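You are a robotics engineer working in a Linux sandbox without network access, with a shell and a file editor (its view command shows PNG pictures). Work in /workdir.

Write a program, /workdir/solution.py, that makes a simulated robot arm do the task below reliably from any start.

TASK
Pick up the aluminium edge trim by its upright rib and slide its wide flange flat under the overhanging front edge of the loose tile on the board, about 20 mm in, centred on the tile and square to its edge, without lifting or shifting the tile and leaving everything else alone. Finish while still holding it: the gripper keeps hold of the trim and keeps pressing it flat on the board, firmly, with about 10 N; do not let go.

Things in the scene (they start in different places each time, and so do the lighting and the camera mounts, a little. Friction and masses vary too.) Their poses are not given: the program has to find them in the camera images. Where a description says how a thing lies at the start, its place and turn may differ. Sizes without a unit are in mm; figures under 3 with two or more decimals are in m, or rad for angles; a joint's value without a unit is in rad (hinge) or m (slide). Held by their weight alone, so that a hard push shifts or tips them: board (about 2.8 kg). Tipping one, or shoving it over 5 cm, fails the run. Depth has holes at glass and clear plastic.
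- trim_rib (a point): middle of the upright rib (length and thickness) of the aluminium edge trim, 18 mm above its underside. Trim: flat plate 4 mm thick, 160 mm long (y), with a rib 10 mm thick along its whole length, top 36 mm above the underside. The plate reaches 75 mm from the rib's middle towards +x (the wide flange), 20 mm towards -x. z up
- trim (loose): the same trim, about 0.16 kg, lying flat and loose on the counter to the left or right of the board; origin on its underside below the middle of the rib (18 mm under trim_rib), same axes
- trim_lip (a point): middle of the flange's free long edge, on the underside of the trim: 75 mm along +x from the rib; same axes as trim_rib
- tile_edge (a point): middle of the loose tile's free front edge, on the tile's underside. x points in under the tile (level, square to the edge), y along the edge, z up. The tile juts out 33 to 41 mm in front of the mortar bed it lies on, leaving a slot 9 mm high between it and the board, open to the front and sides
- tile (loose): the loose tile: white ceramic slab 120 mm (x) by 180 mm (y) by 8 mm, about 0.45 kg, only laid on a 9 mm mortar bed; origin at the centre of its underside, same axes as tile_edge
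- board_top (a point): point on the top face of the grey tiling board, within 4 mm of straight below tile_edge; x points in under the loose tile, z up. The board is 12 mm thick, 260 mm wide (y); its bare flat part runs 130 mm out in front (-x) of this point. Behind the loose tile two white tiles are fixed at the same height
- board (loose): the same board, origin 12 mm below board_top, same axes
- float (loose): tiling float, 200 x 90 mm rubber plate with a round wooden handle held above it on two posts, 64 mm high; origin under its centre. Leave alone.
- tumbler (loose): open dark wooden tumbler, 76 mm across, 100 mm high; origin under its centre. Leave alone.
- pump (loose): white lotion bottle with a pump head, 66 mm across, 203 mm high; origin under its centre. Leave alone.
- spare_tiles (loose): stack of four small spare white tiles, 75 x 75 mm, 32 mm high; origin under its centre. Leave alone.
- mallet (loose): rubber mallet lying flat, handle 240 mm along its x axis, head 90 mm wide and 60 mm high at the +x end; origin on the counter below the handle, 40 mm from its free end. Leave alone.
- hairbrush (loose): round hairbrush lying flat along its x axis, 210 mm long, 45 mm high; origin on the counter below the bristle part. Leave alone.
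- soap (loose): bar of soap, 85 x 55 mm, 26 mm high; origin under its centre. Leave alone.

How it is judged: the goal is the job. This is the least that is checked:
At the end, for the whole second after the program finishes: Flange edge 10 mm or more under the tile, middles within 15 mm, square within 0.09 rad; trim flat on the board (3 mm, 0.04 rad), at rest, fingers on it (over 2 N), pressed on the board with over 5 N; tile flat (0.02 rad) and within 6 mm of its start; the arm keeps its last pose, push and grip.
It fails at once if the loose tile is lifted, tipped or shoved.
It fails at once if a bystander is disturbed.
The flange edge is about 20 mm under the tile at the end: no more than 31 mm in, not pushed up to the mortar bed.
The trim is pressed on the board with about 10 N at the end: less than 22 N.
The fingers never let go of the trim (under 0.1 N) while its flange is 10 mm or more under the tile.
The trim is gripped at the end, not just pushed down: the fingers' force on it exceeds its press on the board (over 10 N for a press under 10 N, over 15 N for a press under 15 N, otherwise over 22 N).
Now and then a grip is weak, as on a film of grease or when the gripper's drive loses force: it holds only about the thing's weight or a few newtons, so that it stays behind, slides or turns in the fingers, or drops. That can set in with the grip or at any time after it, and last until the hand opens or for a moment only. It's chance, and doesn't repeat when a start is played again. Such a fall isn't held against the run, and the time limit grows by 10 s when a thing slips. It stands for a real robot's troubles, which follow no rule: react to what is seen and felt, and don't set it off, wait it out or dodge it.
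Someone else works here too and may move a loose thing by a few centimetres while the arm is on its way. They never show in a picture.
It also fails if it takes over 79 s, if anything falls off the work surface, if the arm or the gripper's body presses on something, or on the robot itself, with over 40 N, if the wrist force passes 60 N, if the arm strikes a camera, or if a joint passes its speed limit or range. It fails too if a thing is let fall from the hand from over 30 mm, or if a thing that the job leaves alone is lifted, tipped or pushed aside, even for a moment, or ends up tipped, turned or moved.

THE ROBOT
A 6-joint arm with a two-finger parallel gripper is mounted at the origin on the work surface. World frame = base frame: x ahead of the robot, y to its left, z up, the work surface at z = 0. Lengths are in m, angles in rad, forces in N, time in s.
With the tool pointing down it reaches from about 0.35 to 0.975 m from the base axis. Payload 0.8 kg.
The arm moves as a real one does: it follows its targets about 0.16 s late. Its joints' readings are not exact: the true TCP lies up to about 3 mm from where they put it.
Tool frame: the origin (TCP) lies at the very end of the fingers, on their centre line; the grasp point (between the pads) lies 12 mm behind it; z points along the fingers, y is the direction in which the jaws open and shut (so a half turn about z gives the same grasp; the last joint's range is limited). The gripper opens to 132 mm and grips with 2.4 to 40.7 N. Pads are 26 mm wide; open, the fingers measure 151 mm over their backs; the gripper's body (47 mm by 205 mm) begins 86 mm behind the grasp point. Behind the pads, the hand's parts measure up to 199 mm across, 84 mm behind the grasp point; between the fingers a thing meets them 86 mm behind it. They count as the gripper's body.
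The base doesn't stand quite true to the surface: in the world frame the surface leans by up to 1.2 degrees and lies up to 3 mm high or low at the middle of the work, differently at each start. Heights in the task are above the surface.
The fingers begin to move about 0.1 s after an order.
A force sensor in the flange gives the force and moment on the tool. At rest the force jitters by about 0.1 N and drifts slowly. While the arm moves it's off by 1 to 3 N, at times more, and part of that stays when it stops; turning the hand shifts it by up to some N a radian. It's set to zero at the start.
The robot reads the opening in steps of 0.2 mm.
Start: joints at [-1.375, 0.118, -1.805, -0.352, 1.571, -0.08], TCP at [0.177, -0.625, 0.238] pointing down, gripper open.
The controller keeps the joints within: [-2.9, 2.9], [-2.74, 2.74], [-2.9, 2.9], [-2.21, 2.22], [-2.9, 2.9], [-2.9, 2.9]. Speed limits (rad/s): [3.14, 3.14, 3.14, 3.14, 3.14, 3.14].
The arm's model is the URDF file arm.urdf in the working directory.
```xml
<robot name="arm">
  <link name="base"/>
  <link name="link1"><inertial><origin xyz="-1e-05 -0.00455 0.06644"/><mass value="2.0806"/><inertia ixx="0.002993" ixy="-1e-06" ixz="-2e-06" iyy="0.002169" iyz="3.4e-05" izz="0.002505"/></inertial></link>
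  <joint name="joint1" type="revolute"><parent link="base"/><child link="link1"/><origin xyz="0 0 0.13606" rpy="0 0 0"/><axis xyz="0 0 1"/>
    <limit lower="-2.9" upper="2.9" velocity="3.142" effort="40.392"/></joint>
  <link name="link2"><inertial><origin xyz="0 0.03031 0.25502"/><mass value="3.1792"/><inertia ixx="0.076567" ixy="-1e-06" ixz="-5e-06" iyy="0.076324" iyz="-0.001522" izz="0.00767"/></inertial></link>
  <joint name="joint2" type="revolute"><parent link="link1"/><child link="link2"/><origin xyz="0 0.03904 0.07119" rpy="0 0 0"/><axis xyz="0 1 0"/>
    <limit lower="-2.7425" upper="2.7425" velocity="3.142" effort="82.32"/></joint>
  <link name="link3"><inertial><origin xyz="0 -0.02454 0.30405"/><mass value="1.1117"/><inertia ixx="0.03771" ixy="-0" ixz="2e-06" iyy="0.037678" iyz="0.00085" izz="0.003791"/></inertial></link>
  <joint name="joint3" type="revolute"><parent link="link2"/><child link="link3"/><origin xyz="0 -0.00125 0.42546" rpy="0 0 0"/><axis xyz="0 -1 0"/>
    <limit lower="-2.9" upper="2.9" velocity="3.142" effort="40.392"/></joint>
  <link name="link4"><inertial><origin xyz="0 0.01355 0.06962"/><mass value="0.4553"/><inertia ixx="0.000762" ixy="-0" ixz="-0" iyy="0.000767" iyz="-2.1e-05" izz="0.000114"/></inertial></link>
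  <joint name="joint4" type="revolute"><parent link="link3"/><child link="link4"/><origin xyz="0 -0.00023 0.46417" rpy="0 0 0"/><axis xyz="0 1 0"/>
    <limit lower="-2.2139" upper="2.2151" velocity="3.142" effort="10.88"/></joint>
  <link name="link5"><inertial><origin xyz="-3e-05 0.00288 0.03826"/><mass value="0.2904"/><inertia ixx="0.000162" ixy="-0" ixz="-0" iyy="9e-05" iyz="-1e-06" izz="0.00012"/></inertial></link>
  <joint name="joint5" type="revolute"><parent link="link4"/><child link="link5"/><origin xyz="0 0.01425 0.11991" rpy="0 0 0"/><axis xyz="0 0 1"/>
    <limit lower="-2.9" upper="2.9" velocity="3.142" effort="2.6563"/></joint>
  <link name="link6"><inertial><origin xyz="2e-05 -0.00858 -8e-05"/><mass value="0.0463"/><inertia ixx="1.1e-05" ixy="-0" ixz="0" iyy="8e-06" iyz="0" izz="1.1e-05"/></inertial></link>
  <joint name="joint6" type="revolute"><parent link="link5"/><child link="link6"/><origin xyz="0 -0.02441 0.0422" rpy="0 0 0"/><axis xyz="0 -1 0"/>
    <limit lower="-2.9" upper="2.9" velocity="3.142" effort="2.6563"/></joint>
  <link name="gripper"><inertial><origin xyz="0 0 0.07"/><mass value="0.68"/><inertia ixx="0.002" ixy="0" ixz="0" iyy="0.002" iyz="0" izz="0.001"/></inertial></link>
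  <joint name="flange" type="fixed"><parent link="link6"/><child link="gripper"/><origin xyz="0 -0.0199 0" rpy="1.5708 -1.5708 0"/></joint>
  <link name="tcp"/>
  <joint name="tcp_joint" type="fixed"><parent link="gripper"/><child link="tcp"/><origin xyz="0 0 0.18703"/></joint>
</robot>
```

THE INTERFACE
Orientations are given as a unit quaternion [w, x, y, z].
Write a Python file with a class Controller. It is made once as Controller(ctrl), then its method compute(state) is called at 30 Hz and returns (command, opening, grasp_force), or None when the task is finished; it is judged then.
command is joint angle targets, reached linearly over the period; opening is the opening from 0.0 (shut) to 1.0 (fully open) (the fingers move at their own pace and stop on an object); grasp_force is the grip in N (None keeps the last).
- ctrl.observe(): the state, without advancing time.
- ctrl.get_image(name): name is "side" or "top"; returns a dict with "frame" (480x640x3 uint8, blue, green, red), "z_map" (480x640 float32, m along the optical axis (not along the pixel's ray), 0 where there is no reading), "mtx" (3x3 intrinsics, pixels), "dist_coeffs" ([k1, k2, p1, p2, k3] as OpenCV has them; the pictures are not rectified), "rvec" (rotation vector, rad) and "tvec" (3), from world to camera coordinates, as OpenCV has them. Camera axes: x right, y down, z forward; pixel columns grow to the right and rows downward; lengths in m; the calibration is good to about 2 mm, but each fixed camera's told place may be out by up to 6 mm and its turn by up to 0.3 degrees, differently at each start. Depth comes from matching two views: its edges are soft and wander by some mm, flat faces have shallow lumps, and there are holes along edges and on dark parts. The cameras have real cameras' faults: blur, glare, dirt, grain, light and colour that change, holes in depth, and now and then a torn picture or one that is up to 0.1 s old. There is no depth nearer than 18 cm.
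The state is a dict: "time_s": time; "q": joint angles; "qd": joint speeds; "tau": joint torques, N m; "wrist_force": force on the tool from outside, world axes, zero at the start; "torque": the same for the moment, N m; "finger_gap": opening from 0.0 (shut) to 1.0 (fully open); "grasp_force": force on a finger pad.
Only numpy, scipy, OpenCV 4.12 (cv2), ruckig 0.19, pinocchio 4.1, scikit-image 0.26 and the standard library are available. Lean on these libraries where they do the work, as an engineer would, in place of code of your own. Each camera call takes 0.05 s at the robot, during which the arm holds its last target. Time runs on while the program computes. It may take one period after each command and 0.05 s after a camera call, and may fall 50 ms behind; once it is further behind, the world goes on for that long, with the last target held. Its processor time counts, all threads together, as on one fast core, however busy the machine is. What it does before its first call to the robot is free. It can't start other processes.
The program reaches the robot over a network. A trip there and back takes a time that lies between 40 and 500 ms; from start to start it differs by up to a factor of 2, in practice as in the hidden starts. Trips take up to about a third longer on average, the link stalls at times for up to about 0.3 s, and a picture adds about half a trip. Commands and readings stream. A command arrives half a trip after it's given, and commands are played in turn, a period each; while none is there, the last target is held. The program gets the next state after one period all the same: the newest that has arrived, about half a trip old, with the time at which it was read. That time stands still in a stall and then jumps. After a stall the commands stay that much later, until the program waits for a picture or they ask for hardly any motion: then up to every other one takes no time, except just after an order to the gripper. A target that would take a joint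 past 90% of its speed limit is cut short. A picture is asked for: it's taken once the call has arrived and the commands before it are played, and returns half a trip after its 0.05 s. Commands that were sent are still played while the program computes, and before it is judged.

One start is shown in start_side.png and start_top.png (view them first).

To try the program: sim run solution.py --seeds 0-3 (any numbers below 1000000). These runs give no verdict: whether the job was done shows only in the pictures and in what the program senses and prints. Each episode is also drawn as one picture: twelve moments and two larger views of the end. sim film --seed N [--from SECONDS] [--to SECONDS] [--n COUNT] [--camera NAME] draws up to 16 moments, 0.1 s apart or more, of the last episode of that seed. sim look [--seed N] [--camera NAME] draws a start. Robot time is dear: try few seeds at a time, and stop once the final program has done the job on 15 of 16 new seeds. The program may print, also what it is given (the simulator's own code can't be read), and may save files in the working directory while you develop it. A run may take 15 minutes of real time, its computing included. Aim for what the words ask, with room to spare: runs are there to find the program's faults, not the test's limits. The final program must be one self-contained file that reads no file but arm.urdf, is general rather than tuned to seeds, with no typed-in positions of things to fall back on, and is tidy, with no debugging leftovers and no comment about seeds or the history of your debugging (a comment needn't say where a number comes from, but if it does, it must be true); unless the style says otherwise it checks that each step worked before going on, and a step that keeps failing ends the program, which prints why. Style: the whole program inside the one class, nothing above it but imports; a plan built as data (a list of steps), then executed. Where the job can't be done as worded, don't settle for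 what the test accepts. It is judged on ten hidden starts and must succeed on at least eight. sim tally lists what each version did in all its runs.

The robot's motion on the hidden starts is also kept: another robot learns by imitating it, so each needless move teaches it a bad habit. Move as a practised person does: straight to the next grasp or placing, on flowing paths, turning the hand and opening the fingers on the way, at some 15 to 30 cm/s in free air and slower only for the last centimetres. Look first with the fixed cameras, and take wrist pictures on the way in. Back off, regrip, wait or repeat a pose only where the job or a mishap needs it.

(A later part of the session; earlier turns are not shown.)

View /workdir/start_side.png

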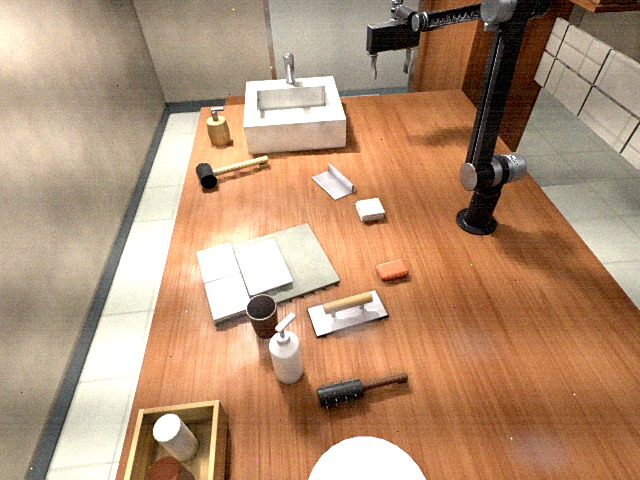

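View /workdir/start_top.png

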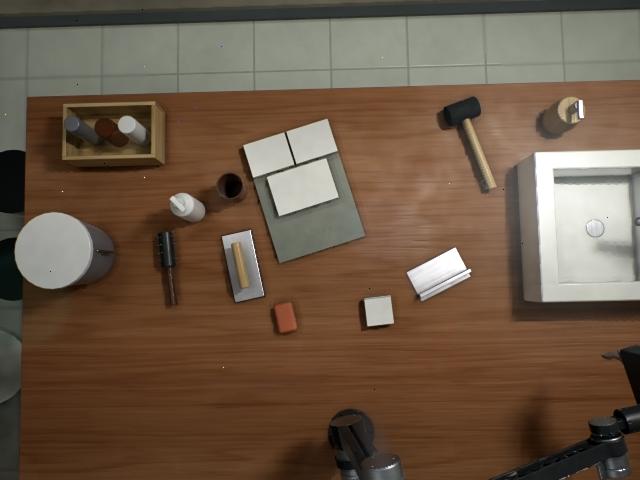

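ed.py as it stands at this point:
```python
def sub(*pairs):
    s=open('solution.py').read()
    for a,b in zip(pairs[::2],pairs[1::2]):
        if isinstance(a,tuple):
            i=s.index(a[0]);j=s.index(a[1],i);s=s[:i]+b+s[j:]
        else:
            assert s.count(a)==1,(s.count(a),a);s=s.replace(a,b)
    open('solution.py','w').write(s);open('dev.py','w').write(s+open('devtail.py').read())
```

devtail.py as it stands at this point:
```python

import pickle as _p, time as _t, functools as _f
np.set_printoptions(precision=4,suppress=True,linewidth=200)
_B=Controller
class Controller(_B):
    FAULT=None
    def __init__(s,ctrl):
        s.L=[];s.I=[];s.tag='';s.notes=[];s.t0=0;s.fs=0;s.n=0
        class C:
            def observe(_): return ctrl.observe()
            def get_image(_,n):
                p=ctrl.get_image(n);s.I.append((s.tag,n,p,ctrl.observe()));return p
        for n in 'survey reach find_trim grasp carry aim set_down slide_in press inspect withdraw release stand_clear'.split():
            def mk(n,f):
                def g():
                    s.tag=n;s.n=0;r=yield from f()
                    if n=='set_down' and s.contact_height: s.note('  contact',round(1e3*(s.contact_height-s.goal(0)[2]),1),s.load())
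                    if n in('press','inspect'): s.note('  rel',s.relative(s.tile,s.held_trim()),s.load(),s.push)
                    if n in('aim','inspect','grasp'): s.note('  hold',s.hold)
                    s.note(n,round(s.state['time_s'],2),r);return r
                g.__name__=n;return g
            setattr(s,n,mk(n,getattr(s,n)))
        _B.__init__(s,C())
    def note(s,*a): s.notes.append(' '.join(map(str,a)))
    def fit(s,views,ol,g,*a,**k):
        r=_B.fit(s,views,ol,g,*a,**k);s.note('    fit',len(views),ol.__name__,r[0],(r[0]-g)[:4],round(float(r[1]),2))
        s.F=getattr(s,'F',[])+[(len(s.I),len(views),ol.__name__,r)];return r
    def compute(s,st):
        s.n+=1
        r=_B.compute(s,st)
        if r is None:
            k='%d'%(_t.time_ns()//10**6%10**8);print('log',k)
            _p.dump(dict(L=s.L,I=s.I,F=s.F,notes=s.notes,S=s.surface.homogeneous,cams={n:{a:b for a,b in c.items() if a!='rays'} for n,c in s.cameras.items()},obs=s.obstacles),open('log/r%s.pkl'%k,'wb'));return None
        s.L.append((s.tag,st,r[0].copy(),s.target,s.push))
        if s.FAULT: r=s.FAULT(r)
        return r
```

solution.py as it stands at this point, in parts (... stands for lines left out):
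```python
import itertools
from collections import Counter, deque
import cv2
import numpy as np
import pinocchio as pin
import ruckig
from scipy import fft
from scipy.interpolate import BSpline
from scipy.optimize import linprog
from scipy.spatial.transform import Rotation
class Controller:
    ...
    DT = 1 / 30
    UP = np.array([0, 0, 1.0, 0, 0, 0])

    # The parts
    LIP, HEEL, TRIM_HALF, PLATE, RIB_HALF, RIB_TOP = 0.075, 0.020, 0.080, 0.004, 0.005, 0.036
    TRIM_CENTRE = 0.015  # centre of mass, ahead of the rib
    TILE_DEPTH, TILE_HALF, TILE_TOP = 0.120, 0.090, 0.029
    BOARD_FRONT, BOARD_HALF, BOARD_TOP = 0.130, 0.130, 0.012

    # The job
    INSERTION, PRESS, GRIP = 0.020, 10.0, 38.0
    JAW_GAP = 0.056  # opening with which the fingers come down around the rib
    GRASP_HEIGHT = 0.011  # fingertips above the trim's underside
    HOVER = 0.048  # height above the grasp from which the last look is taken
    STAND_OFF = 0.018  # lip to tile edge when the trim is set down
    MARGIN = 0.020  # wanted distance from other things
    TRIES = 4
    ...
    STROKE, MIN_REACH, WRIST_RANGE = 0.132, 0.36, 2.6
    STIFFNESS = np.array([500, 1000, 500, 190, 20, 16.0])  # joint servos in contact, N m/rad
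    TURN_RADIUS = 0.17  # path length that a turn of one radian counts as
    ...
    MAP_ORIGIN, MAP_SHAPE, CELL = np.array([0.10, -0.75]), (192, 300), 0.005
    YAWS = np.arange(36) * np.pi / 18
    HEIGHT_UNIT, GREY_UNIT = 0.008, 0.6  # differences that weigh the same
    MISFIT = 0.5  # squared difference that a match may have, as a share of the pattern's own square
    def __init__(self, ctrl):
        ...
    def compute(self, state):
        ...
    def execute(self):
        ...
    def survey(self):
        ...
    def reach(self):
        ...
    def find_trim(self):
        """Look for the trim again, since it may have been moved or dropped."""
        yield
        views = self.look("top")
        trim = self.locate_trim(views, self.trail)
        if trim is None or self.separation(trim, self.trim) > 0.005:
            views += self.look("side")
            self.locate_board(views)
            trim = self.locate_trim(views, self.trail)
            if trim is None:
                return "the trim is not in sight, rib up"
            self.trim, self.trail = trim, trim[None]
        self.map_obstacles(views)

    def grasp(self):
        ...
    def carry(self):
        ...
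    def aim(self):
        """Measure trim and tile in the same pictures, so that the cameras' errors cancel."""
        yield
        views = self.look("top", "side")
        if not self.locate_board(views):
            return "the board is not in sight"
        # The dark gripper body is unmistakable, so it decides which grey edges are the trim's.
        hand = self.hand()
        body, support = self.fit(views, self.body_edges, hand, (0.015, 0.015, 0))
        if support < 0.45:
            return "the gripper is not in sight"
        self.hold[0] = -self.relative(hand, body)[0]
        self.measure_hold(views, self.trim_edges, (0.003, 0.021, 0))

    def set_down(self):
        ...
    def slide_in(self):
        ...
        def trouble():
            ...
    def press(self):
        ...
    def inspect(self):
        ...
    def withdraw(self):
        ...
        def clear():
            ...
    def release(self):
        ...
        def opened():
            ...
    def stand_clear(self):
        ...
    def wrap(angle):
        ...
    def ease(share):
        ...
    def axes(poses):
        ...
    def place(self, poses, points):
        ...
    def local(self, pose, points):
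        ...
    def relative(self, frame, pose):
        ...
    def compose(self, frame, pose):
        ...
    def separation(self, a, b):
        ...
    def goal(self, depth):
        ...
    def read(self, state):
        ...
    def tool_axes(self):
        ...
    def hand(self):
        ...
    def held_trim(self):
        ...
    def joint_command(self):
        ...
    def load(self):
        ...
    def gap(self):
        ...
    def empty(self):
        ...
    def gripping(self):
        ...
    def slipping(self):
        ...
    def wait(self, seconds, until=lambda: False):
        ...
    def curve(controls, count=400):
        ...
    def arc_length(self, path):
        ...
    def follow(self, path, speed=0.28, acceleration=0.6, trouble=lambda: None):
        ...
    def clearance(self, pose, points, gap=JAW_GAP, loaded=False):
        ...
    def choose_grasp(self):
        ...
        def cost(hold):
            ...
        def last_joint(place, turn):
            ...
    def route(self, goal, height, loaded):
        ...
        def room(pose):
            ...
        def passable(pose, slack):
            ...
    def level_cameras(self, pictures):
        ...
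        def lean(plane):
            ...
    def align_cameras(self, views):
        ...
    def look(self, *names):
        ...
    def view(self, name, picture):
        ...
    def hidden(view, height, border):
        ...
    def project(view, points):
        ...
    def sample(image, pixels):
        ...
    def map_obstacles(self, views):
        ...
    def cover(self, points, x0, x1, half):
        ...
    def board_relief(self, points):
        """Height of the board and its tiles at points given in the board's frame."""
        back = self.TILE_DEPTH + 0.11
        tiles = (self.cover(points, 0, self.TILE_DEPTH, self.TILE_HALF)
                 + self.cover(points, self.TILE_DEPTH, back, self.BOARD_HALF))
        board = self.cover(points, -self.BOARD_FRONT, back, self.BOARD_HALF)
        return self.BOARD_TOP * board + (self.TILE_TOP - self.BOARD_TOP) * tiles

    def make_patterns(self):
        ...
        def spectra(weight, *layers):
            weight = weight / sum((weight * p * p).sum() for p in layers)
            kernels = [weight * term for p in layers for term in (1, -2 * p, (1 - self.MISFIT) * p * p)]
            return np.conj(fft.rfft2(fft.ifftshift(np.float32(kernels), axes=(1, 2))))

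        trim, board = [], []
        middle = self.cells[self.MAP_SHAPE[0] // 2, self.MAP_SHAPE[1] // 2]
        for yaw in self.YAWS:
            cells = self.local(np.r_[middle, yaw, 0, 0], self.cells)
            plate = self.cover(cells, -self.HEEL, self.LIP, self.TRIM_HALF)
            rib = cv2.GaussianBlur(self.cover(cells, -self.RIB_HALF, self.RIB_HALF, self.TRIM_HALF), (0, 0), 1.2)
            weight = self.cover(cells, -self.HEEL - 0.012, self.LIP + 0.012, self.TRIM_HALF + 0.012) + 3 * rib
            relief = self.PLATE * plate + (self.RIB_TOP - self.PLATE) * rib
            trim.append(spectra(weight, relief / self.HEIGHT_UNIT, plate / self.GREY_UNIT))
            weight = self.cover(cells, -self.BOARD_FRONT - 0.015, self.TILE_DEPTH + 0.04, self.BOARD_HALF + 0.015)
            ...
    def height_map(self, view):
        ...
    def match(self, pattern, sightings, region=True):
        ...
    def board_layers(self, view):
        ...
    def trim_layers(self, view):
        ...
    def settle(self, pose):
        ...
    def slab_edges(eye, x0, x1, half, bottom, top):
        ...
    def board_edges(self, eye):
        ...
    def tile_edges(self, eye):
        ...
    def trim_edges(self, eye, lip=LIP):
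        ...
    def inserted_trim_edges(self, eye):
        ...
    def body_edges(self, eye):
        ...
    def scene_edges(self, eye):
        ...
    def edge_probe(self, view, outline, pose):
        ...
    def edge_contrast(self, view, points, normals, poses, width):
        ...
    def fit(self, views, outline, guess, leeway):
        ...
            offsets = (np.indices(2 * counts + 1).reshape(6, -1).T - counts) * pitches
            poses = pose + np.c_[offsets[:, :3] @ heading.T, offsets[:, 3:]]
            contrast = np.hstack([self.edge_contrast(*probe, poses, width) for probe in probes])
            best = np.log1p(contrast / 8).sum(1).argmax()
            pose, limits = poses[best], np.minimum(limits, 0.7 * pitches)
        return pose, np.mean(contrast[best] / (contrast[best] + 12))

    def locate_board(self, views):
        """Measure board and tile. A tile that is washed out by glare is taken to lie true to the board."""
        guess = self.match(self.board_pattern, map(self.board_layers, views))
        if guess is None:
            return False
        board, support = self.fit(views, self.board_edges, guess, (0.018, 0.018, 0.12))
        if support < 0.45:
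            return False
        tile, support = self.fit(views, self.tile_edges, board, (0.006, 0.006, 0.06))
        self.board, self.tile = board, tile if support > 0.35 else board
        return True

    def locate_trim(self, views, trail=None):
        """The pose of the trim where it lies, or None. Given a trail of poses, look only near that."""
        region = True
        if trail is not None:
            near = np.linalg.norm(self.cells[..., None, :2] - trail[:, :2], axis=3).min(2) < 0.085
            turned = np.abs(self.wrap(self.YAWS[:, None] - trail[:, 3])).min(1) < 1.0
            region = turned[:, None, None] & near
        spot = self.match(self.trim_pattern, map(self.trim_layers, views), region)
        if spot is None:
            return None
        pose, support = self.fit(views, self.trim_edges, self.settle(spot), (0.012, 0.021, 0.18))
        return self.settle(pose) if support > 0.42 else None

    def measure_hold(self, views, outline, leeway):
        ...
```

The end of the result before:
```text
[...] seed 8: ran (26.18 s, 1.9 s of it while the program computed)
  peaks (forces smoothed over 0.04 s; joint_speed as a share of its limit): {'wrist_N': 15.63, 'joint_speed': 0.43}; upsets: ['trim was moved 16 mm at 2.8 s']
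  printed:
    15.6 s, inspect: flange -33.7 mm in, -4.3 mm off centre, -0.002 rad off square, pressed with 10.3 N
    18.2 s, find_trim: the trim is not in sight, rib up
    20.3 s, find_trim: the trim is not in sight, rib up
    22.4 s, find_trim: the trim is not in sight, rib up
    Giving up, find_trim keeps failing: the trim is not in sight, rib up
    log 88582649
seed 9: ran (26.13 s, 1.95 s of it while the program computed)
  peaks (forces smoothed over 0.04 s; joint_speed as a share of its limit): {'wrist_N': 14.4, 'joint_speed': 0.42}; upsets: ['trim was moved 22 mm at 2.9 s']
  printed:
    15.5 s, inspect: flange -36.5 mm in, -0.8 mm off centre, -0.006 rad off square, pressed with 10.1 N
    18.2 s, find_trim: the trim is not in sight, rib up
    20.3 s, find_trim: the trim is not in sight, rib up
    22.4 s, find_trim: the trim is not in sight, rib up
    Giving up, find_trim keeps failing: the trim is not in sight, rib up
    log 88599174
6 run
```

```bash
cd /workdir; rm log/r88613901.pkl log/r88613030.pkl; python3 - <<'E'
from ed import sub
s=open('devtail.py').read()
s=s.replace("s.I.append((s.tag,n,p,ctrl.observe()))","s.I.append((s.tag,n,p,ctrl.observe()))").replace("I=s.I,","I=s.I[:22],")
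open('devtail.py','w').write(s)
sub('''        back = self.TILE_DEPTH + 0.11
''','',
'self.TILE_DEPTH, back, self.BOARD_HALF','self.TILE_DEPTH, self.BOARD_BACK, self.BOARD_HALF',
'-self.BOARD_FRONT, back, self','-self.BOARD_FRONT, self.BOARD_BACK, self',
'self.TILE_DEPTH + 0.04, self.BOARD_HALF + 0.015','self.BOARD_BACK + 0.03, self.BOARD_HALF + 0.015',
'BOARD_FRONT, BOARD_HALF, BOARD_TOP = 0.130, 0.130,','BOARD_FRONT, BOARD_BACK, BOARD_HALF, BOARD_TOP = 0.130, 0.230, 0.130,',
'''        self.locate_board(views)
        self.measure_hold''','''        self.measure_tile(views, self.tile)
        self.measure_hold''',
('    def locate_board','    def locate_trim'),'''    def locate_board(self, views):
        """Measure board and tile. Returns whether they were found."""
        spot = self.match(self.board_pattern, map(self.board_layers, views))
        fits = [self.fit(views, self.board_edges, guess, leeway)
                for guess, leeway in ((spot, (0.015, 0.018, 0.12)), (self.board, (0.003, 0.003, 0.012)))
                if guess is not None]
        board, support = max(fits, key=lambda fit: fit[1], default=(None, 0))
        if support < 0.5:
            return False
        self.board = board
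        self.measure_tile(views, board)
        return True

    def measure_tile(self, views, guess):
        """Refine a close guess of the tile's pose, unless glare has washed out its edges."""
        tile, support = self.fit(views, self.tile_edges, guess, (0.006, 0.006, 0.06))
        self.tile = tile if support > 0.35 else guess

''')
E
cat > chk.py <<'E'
# board location on every recorded picture pair, compared with the survey
import pickle,glob,numpy as np
from dev import Controller
np.set_printoptions(precision=1,suppress=True)
c=Controller(None)
for f in sorted(glob.glob('log/r*'))[4:]:
    D=pickle.load(open(f,'rb'));I=D['I'];c.level_cameras({n:p for _,n,p,_ in I[:2]});c.board=None;c.hold=np.array([0,0,.011,0,0,0]);ref=None;o=[]
    for n in D['cams']: c.cameras[n].update(D['cams'][n])
    for a,b in zip(I,I[1:]):
        if (a[1],b[1])!=('top','side'):continue
        c.state=b[3];c.opening=0 if a[0] in('aim','inspect') else 1;c.jaw_sign=1
        if abs(c.hand()[3])>1.5:c.jaw_sign=-1
        V=[c.view(x[1],x[2]) for x in(a,b)];sp=c.match(c.board_pattern,map(c.board_layers,V));ok=c.locate_board(V)
        if ref is None: ref=c.board,c.tile;print(f,c.relative(*ref)[[0,1,3]]*1e3)
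        print('  ',a[0],ok,c.relative(ref[0],sp)[[0,1,3]]*1e3,c.relative(ref[1],c.tile)[[0,1,3]]*1e3)
E
python3 chk.py
```

```text
log/r88172960.pkl [-2.3  1.2 -5. ]
   survey True [  0.    0.5 -48. ] [0. 0. 0.]
   find_trim True [  0.    0.5 -48. ] [0. 0. 0.]
   aim True [  0.    0.5 -48. ] [ 0.5 -0.5  5. ]
   inspect True [  5.3   5.3 -48. ] [ 0.7 -0.3  5. ]
log/r88173217.pkl [ 0.7  0.5 -5. ]
   survey True [  0.4   6.  -60. ] [0. 0. 0.]
   aim True [  6.6   2.6 -60. ] [-0.2  0.7  0. ]
   inspect True [  5.2   7.4 -60. ] [-0.1  0.1  5. ]
log/r88174406.pkl [-1.8  0.5  0. ]
   survey True [  0.9 -13.7  67. ] [0. 0. 0.]
   find_trim True [-0.3 -8.8 67. ] [-0.1 -0.1  0. ]
   aim True [  0.9 -13.7  67. ] [-0.1  0.4 -5. ]
   aim True [-0.3 -8.8 67. ] [-0.1  0.4  0. ]
   inspect True [  5.8 -12.5  67. ] [-0.1  0.4  0. ]
log/r88175044.pkl [-1.8  0.7  5. ]
   survey True [-1.7 -9.2 83. ] [0. 0. 0.]
   aim True [  3.1 -10.5  83. ] [0. 0. 0.]
   inspect True [  3.5  10.1 -91.5] [ 0.1  0.2 -1.5]
log/r88558963.pkl [-3.5 -0.   0. ]
   survey True [  2.1   5.9 -43. ] [0. 0. 0.]
   aim True [  2.1   5.9 -43. ] [ 0.3  0.7 -2. ]
   inspect True [  7.    6.6 -43. ] [ 1.   1.5 -2. ]
   find_trim True [ 21.9   8.5 -43. ] [22.1  4.5  0. ]
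   find_trim True [ 21.9   8.5 -43. ] [ 24.    6.4 -14. ]
   find_trim True [ 21.9   8.5 -43. ] [22.9  4.8 -3. ]
   find_trim True [ 21.9   8.5 -43. ] [20.4  2.   5. ]
log/r88576344.pkl [ 0.   1.2 -5. ]
   survey True [  4.2  -0.8 -12. ] [0. 0. 0.]
   aim True [  3.4   4.2 -12. ] [-0.4  0.   5. ]
   inspect True [  9.1   0.1 -12. ] [-0.4 -0.3  5. ]
   find_trim True [  4.2  -0.8 -12. ] [ 0.  -0.7  9. ]
   aim True [  9.1   0.1 -12. ] [0.7 3.7 6. ]
   find_trim True [  8.3   5.  -12. ] [0.7 3.2 6. ]
   find_trim True [  4.2  -0.8 -12. ] [0.7 4.3 6. ]
   find_trim True [  9.1   0.1 -12. ] [0.7 4.3 6. ]
   find_trim True [  8.3   5.  -12. ] [0.9 3.9 6. ]
   find_trim True [  9.1   0.1 -12. ] [0.8 4.  4. ]
log/r88582649.pkl [ 1.2 -0.   0. ]
   survey True [ 0.7 -0.7  5. ] [0. 0. 0.]
   find_trim True [ 0.7 -0.7  5. ] [0. 0. 0.]
   aim True [ 5.6 -1.5  5. ] [ 0.1 -0.3  0. ]
   inspect True [ 5.6 -1.5  5. ] [0.1 0.2 0. ]
   find_trim True [ 0.7 -0.7  5. ] [0.3 0.4 0. ]
   find_trim True [ 0.7 -0.7  5. ] [ 0.5 -0.   0. ]
   find_trim True [ 0.7 -0.7  5. ] [ 0.5 -0.   0. ]
   find_trim True [ 0.7 -0.7  5. ] [ 0.5 -0.   0. ]
log/r88599174.pkl [-0.   0.7  0. ]
   survey True [ 1.2 -3.   7. ] [0. 0. 0.]
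   find_trim True [ 1.2 -3.   7. ] [0. 0. 0.]
   aim True [ 1.2 -3.   7. ] [0. 0. 0.]
   inspect True [ 1.2 -3.   7. ] [0. 0. 0.]
   find_trim True [ 1.2 -3.   7. ] [-0.   0.5 -3. ]
   find_trim True [ 1.2 -3.   7. ] [-0.  -0.2  2. ]
   find_trim True [ 1.2 -3.   7. ] [-0.  -0.2  2. ]
   find_trim True [ 1.2 -3.   7. ] [ 0.  -0.2  0. ]
```

```bash
cd /workdir; python3 -c "
from ed import sub
sub('0.130, 0.230,','0.130, 0.236,')"; cat > go.sh <<'E'
sim run ${2:-dev.py} --seeds $1 | grep -v drawn | tee out.txt | sed 's/peaks (forces.*limit)://'; python3 show.py sp $(grep -oP 'log \K\d+' out.txt) > show.txt
E
sh go.sh 4-9; grep -E "==|contact|rel|hold" show.txt
```

View /workdir/pics/z.png

```text
seed 4: ran (17.82 s, 0.51 s of it while the program computed)
   {'wrist_N': 12.22, 'joint_speed': 0.52}
  printed:
    Done: flange 16.8 mm in, 8.7 mm off centre, 0.003 rad off square, pressed with 9.9 N
    log 88652538
seed 5: ran (17.43 s, 0.53 s of it while the program computed)
   {'wrist_N': 12.37, 'joint_speed': 0.23}
  printed:
    Done: flange 17.9 mm in, -1.2 mm off centre, -0.010 rad off square, pressed with 10.0 N
    log 88651800
seed 6: ran (25.8 s, 0.88 s of it while the program computed)
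   {'wrist_N': 8.49, 'joint_speed': 0.24}
  printed:
    11.8 s, slide_in: the grip has gone weak
    Done: flange 19.6 mm in, 1.6 mm off centre, -0.000 rad off square, pressed with 8.8 N
    log 88662270
seed 7: ran (19.86 s, 0.49 s of it while the program computed)
   {'wrist_N': 11.94, 'joint_speed': 0.57}
  printed:
    Done: flange 18.0 mm in, 2.6 mm off centre, -0.003 rad off square, pressed with 10.0 N
    log 88653085
seed 8: ran (17.1 s, 0.72 s of it while the program computed)
   {'wrist_N': 14.66, 'joint_speed': 0.42}; upsets: ['trim was moved 16 mm at 2.8 s']
  printed:
    Done: flange 17.7 mm in, -4.1 mm off centre, -0.007 rad off square, pressed with 10.3 N
    log 88665041
seed 9: ran (16.95 s, 0.59 s of it while the program computed)
   {'wrist_N': 13.88, 'joint_speed': 0.38}; upsets: ['trim was moved 22 mm at 2.9 s']
  printed:
    Done: flange 18.2 mm in, -1.1 mm off centre, -0.008 rad off square, pressed with 10.2 N
    log 88665644
6 run
== 88652538
  hold [0.    0.    0.011 0.    0.    0.   ]
  hold [0.0007 0.0007 0.011  0.     0.     0.    ]
  contact 0.6 [-1.0992  0.0624  5.4446 -0.1299  0.1286 -0.0186]
  rel [-0.0577  0.0054  0.0125  0.0084 -0.004  -0.0005] [-2.5765 -0.4552  9.8613 -0.0748  0.1653 -0.0072] 0.0
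  rel [-0.0582  0.0087  0.0125  0.0034 -0.004  -0.0005] [-2.6179 -0.4283  9.853  -0.1098  0.1598 -0.0174] 0.0
  hold [ 0.0007 -0.0018  0.011   0.      0.      0.    ]
== 88651800
  hold [0.    0.    0.011 0.    0.    0.   ]
  hold [ 0.     -0.0012  0.011   0.      0.      0.    ]
  contact -0.2 [-1.2269  0.117   5.2605 -0.155   0.1212 -0.0119]
  rel [-0.0566  0.0002  0.0116 -0.0104 -0.0033  0.0018] [-3.1712  0.0229 10.0677 -0.2236  0.0804 -0.0334] 0.0
  rel [-0.0571 -0.0012  0.0116 -0.0104 -0.0033  0.0018] [-3.0842  0.0432  9.9903 -0.2261  0.0957 -0.0316] 0.0
  hold [ 0.     -0.0005  0.011   0.      0.      0.    ]
== 88662270
  hold [0.    0.    0.011 0.    0.    0.   ]
  hold [ 0.0018 -0.0017  0.011   0.      0.      0.    ]
  contact 1.1 [-0.8319 -0.2808  5.1351  0.0223  0.1124  0.0027]
  hold [0.    0.    0.011 0.    0.    0.   ]
  hold [0.0012 0.0025 0.011  0.     0.     0.    ]
  contact -1.5 [-0.9579 -0.2385  5.0966  0.0164  0.1068  0.0096]
  rel [-0.0549 -0.0002  0.0101 -0.0002  0.0013 -0.0005] [-2.3437 -0.0895  8.7892 -0.0367  0.0653  0.0111] 3.9061179437394515
  rel [-0.0554  0.0016  0.0101 -0.0002  0.0013 -0.0005] [-2.1979 -0.2175  8.8282 -0.0386  0.0869  0.0081] 3.9061179437394515
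  hold [0.0012 0.0007 0.011  0.     0.     0.    ]
== 88653085
  hold [ 0.    -0.04   0.014  0.     0.     0.3  ]
  hold [-0.0005 -0.0382  0.014   0.      0.      0.3   ]
  contact 0.6 [-1.3407 -0.7845  5.1155 -0.243   0.063  -0.06  ]
  rel [-0.057   0.0013  0.0126 -0.0031 -0.0015  0.0068] [-3.0761 -0.4633 10.1342 -0.6449  0.1247 -0.1856] 0.0
  rel [-0.057   0.0026  0.0127 -0.0031 -0.0015  0.0068] [-3.1311 -0.4054  9.9809 -0.6587  0.1085 -0.1978] 0.0
  hold [-0.0005 -0.04    0.014   0.      0.      0.3   ]
== 88665041
  hold [0.    0.    0.011 0.    0.    0.   ]
  hold [ 0.0012 -0.0007  0.011   0.      0.      0.    ]
  contact 1.8 [-1.5241  0.0764  5.3451 -0.1105  0.0263 -0.0356]
  rel [-0.0568 -0.0041  0.0138 -0.0067 -0.0036 -0.0046] [-3.612  -0.0012 10.3599 -0.1283 -0.0838 -0.0047] 0.0
  rel [-0.0573 -0.0041  0.0138 -0.0067 -0.0035 -0.0046] [-3.5474  0.1228 10.3144 -0.1518 -0.0573  0.0018] 0.0
  hold [ 0.0012 -0.0002  0.011   0.      0.      0.    ]
== 88665644
  hold [0.    0.    0.011 0.    0.    0.   ]
  hold [-0.0048  0.0042  0.011   0.      0.      0.    ]
  contact -0.3 [-1.8537  0.4329  5.2469  0.0365  0.0889  0.011 ]
  rel [-0.0568 -0.0023  0.0116 -0.0082 -0.0033 -0.0036] [-3.4507  0.1089 10.102   0.1949  0.1758  0.0233] 0.0
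  rel [-0.0568 -0.0011  0.0116 -0.0082 -0.0033 -0.0036] [-3.3803  0.154  10.1963  0.1649  0.1939  0.018 ] 0.0
  hold [-0.0048  0.003   0.011   0.      0.      0.    ]
```

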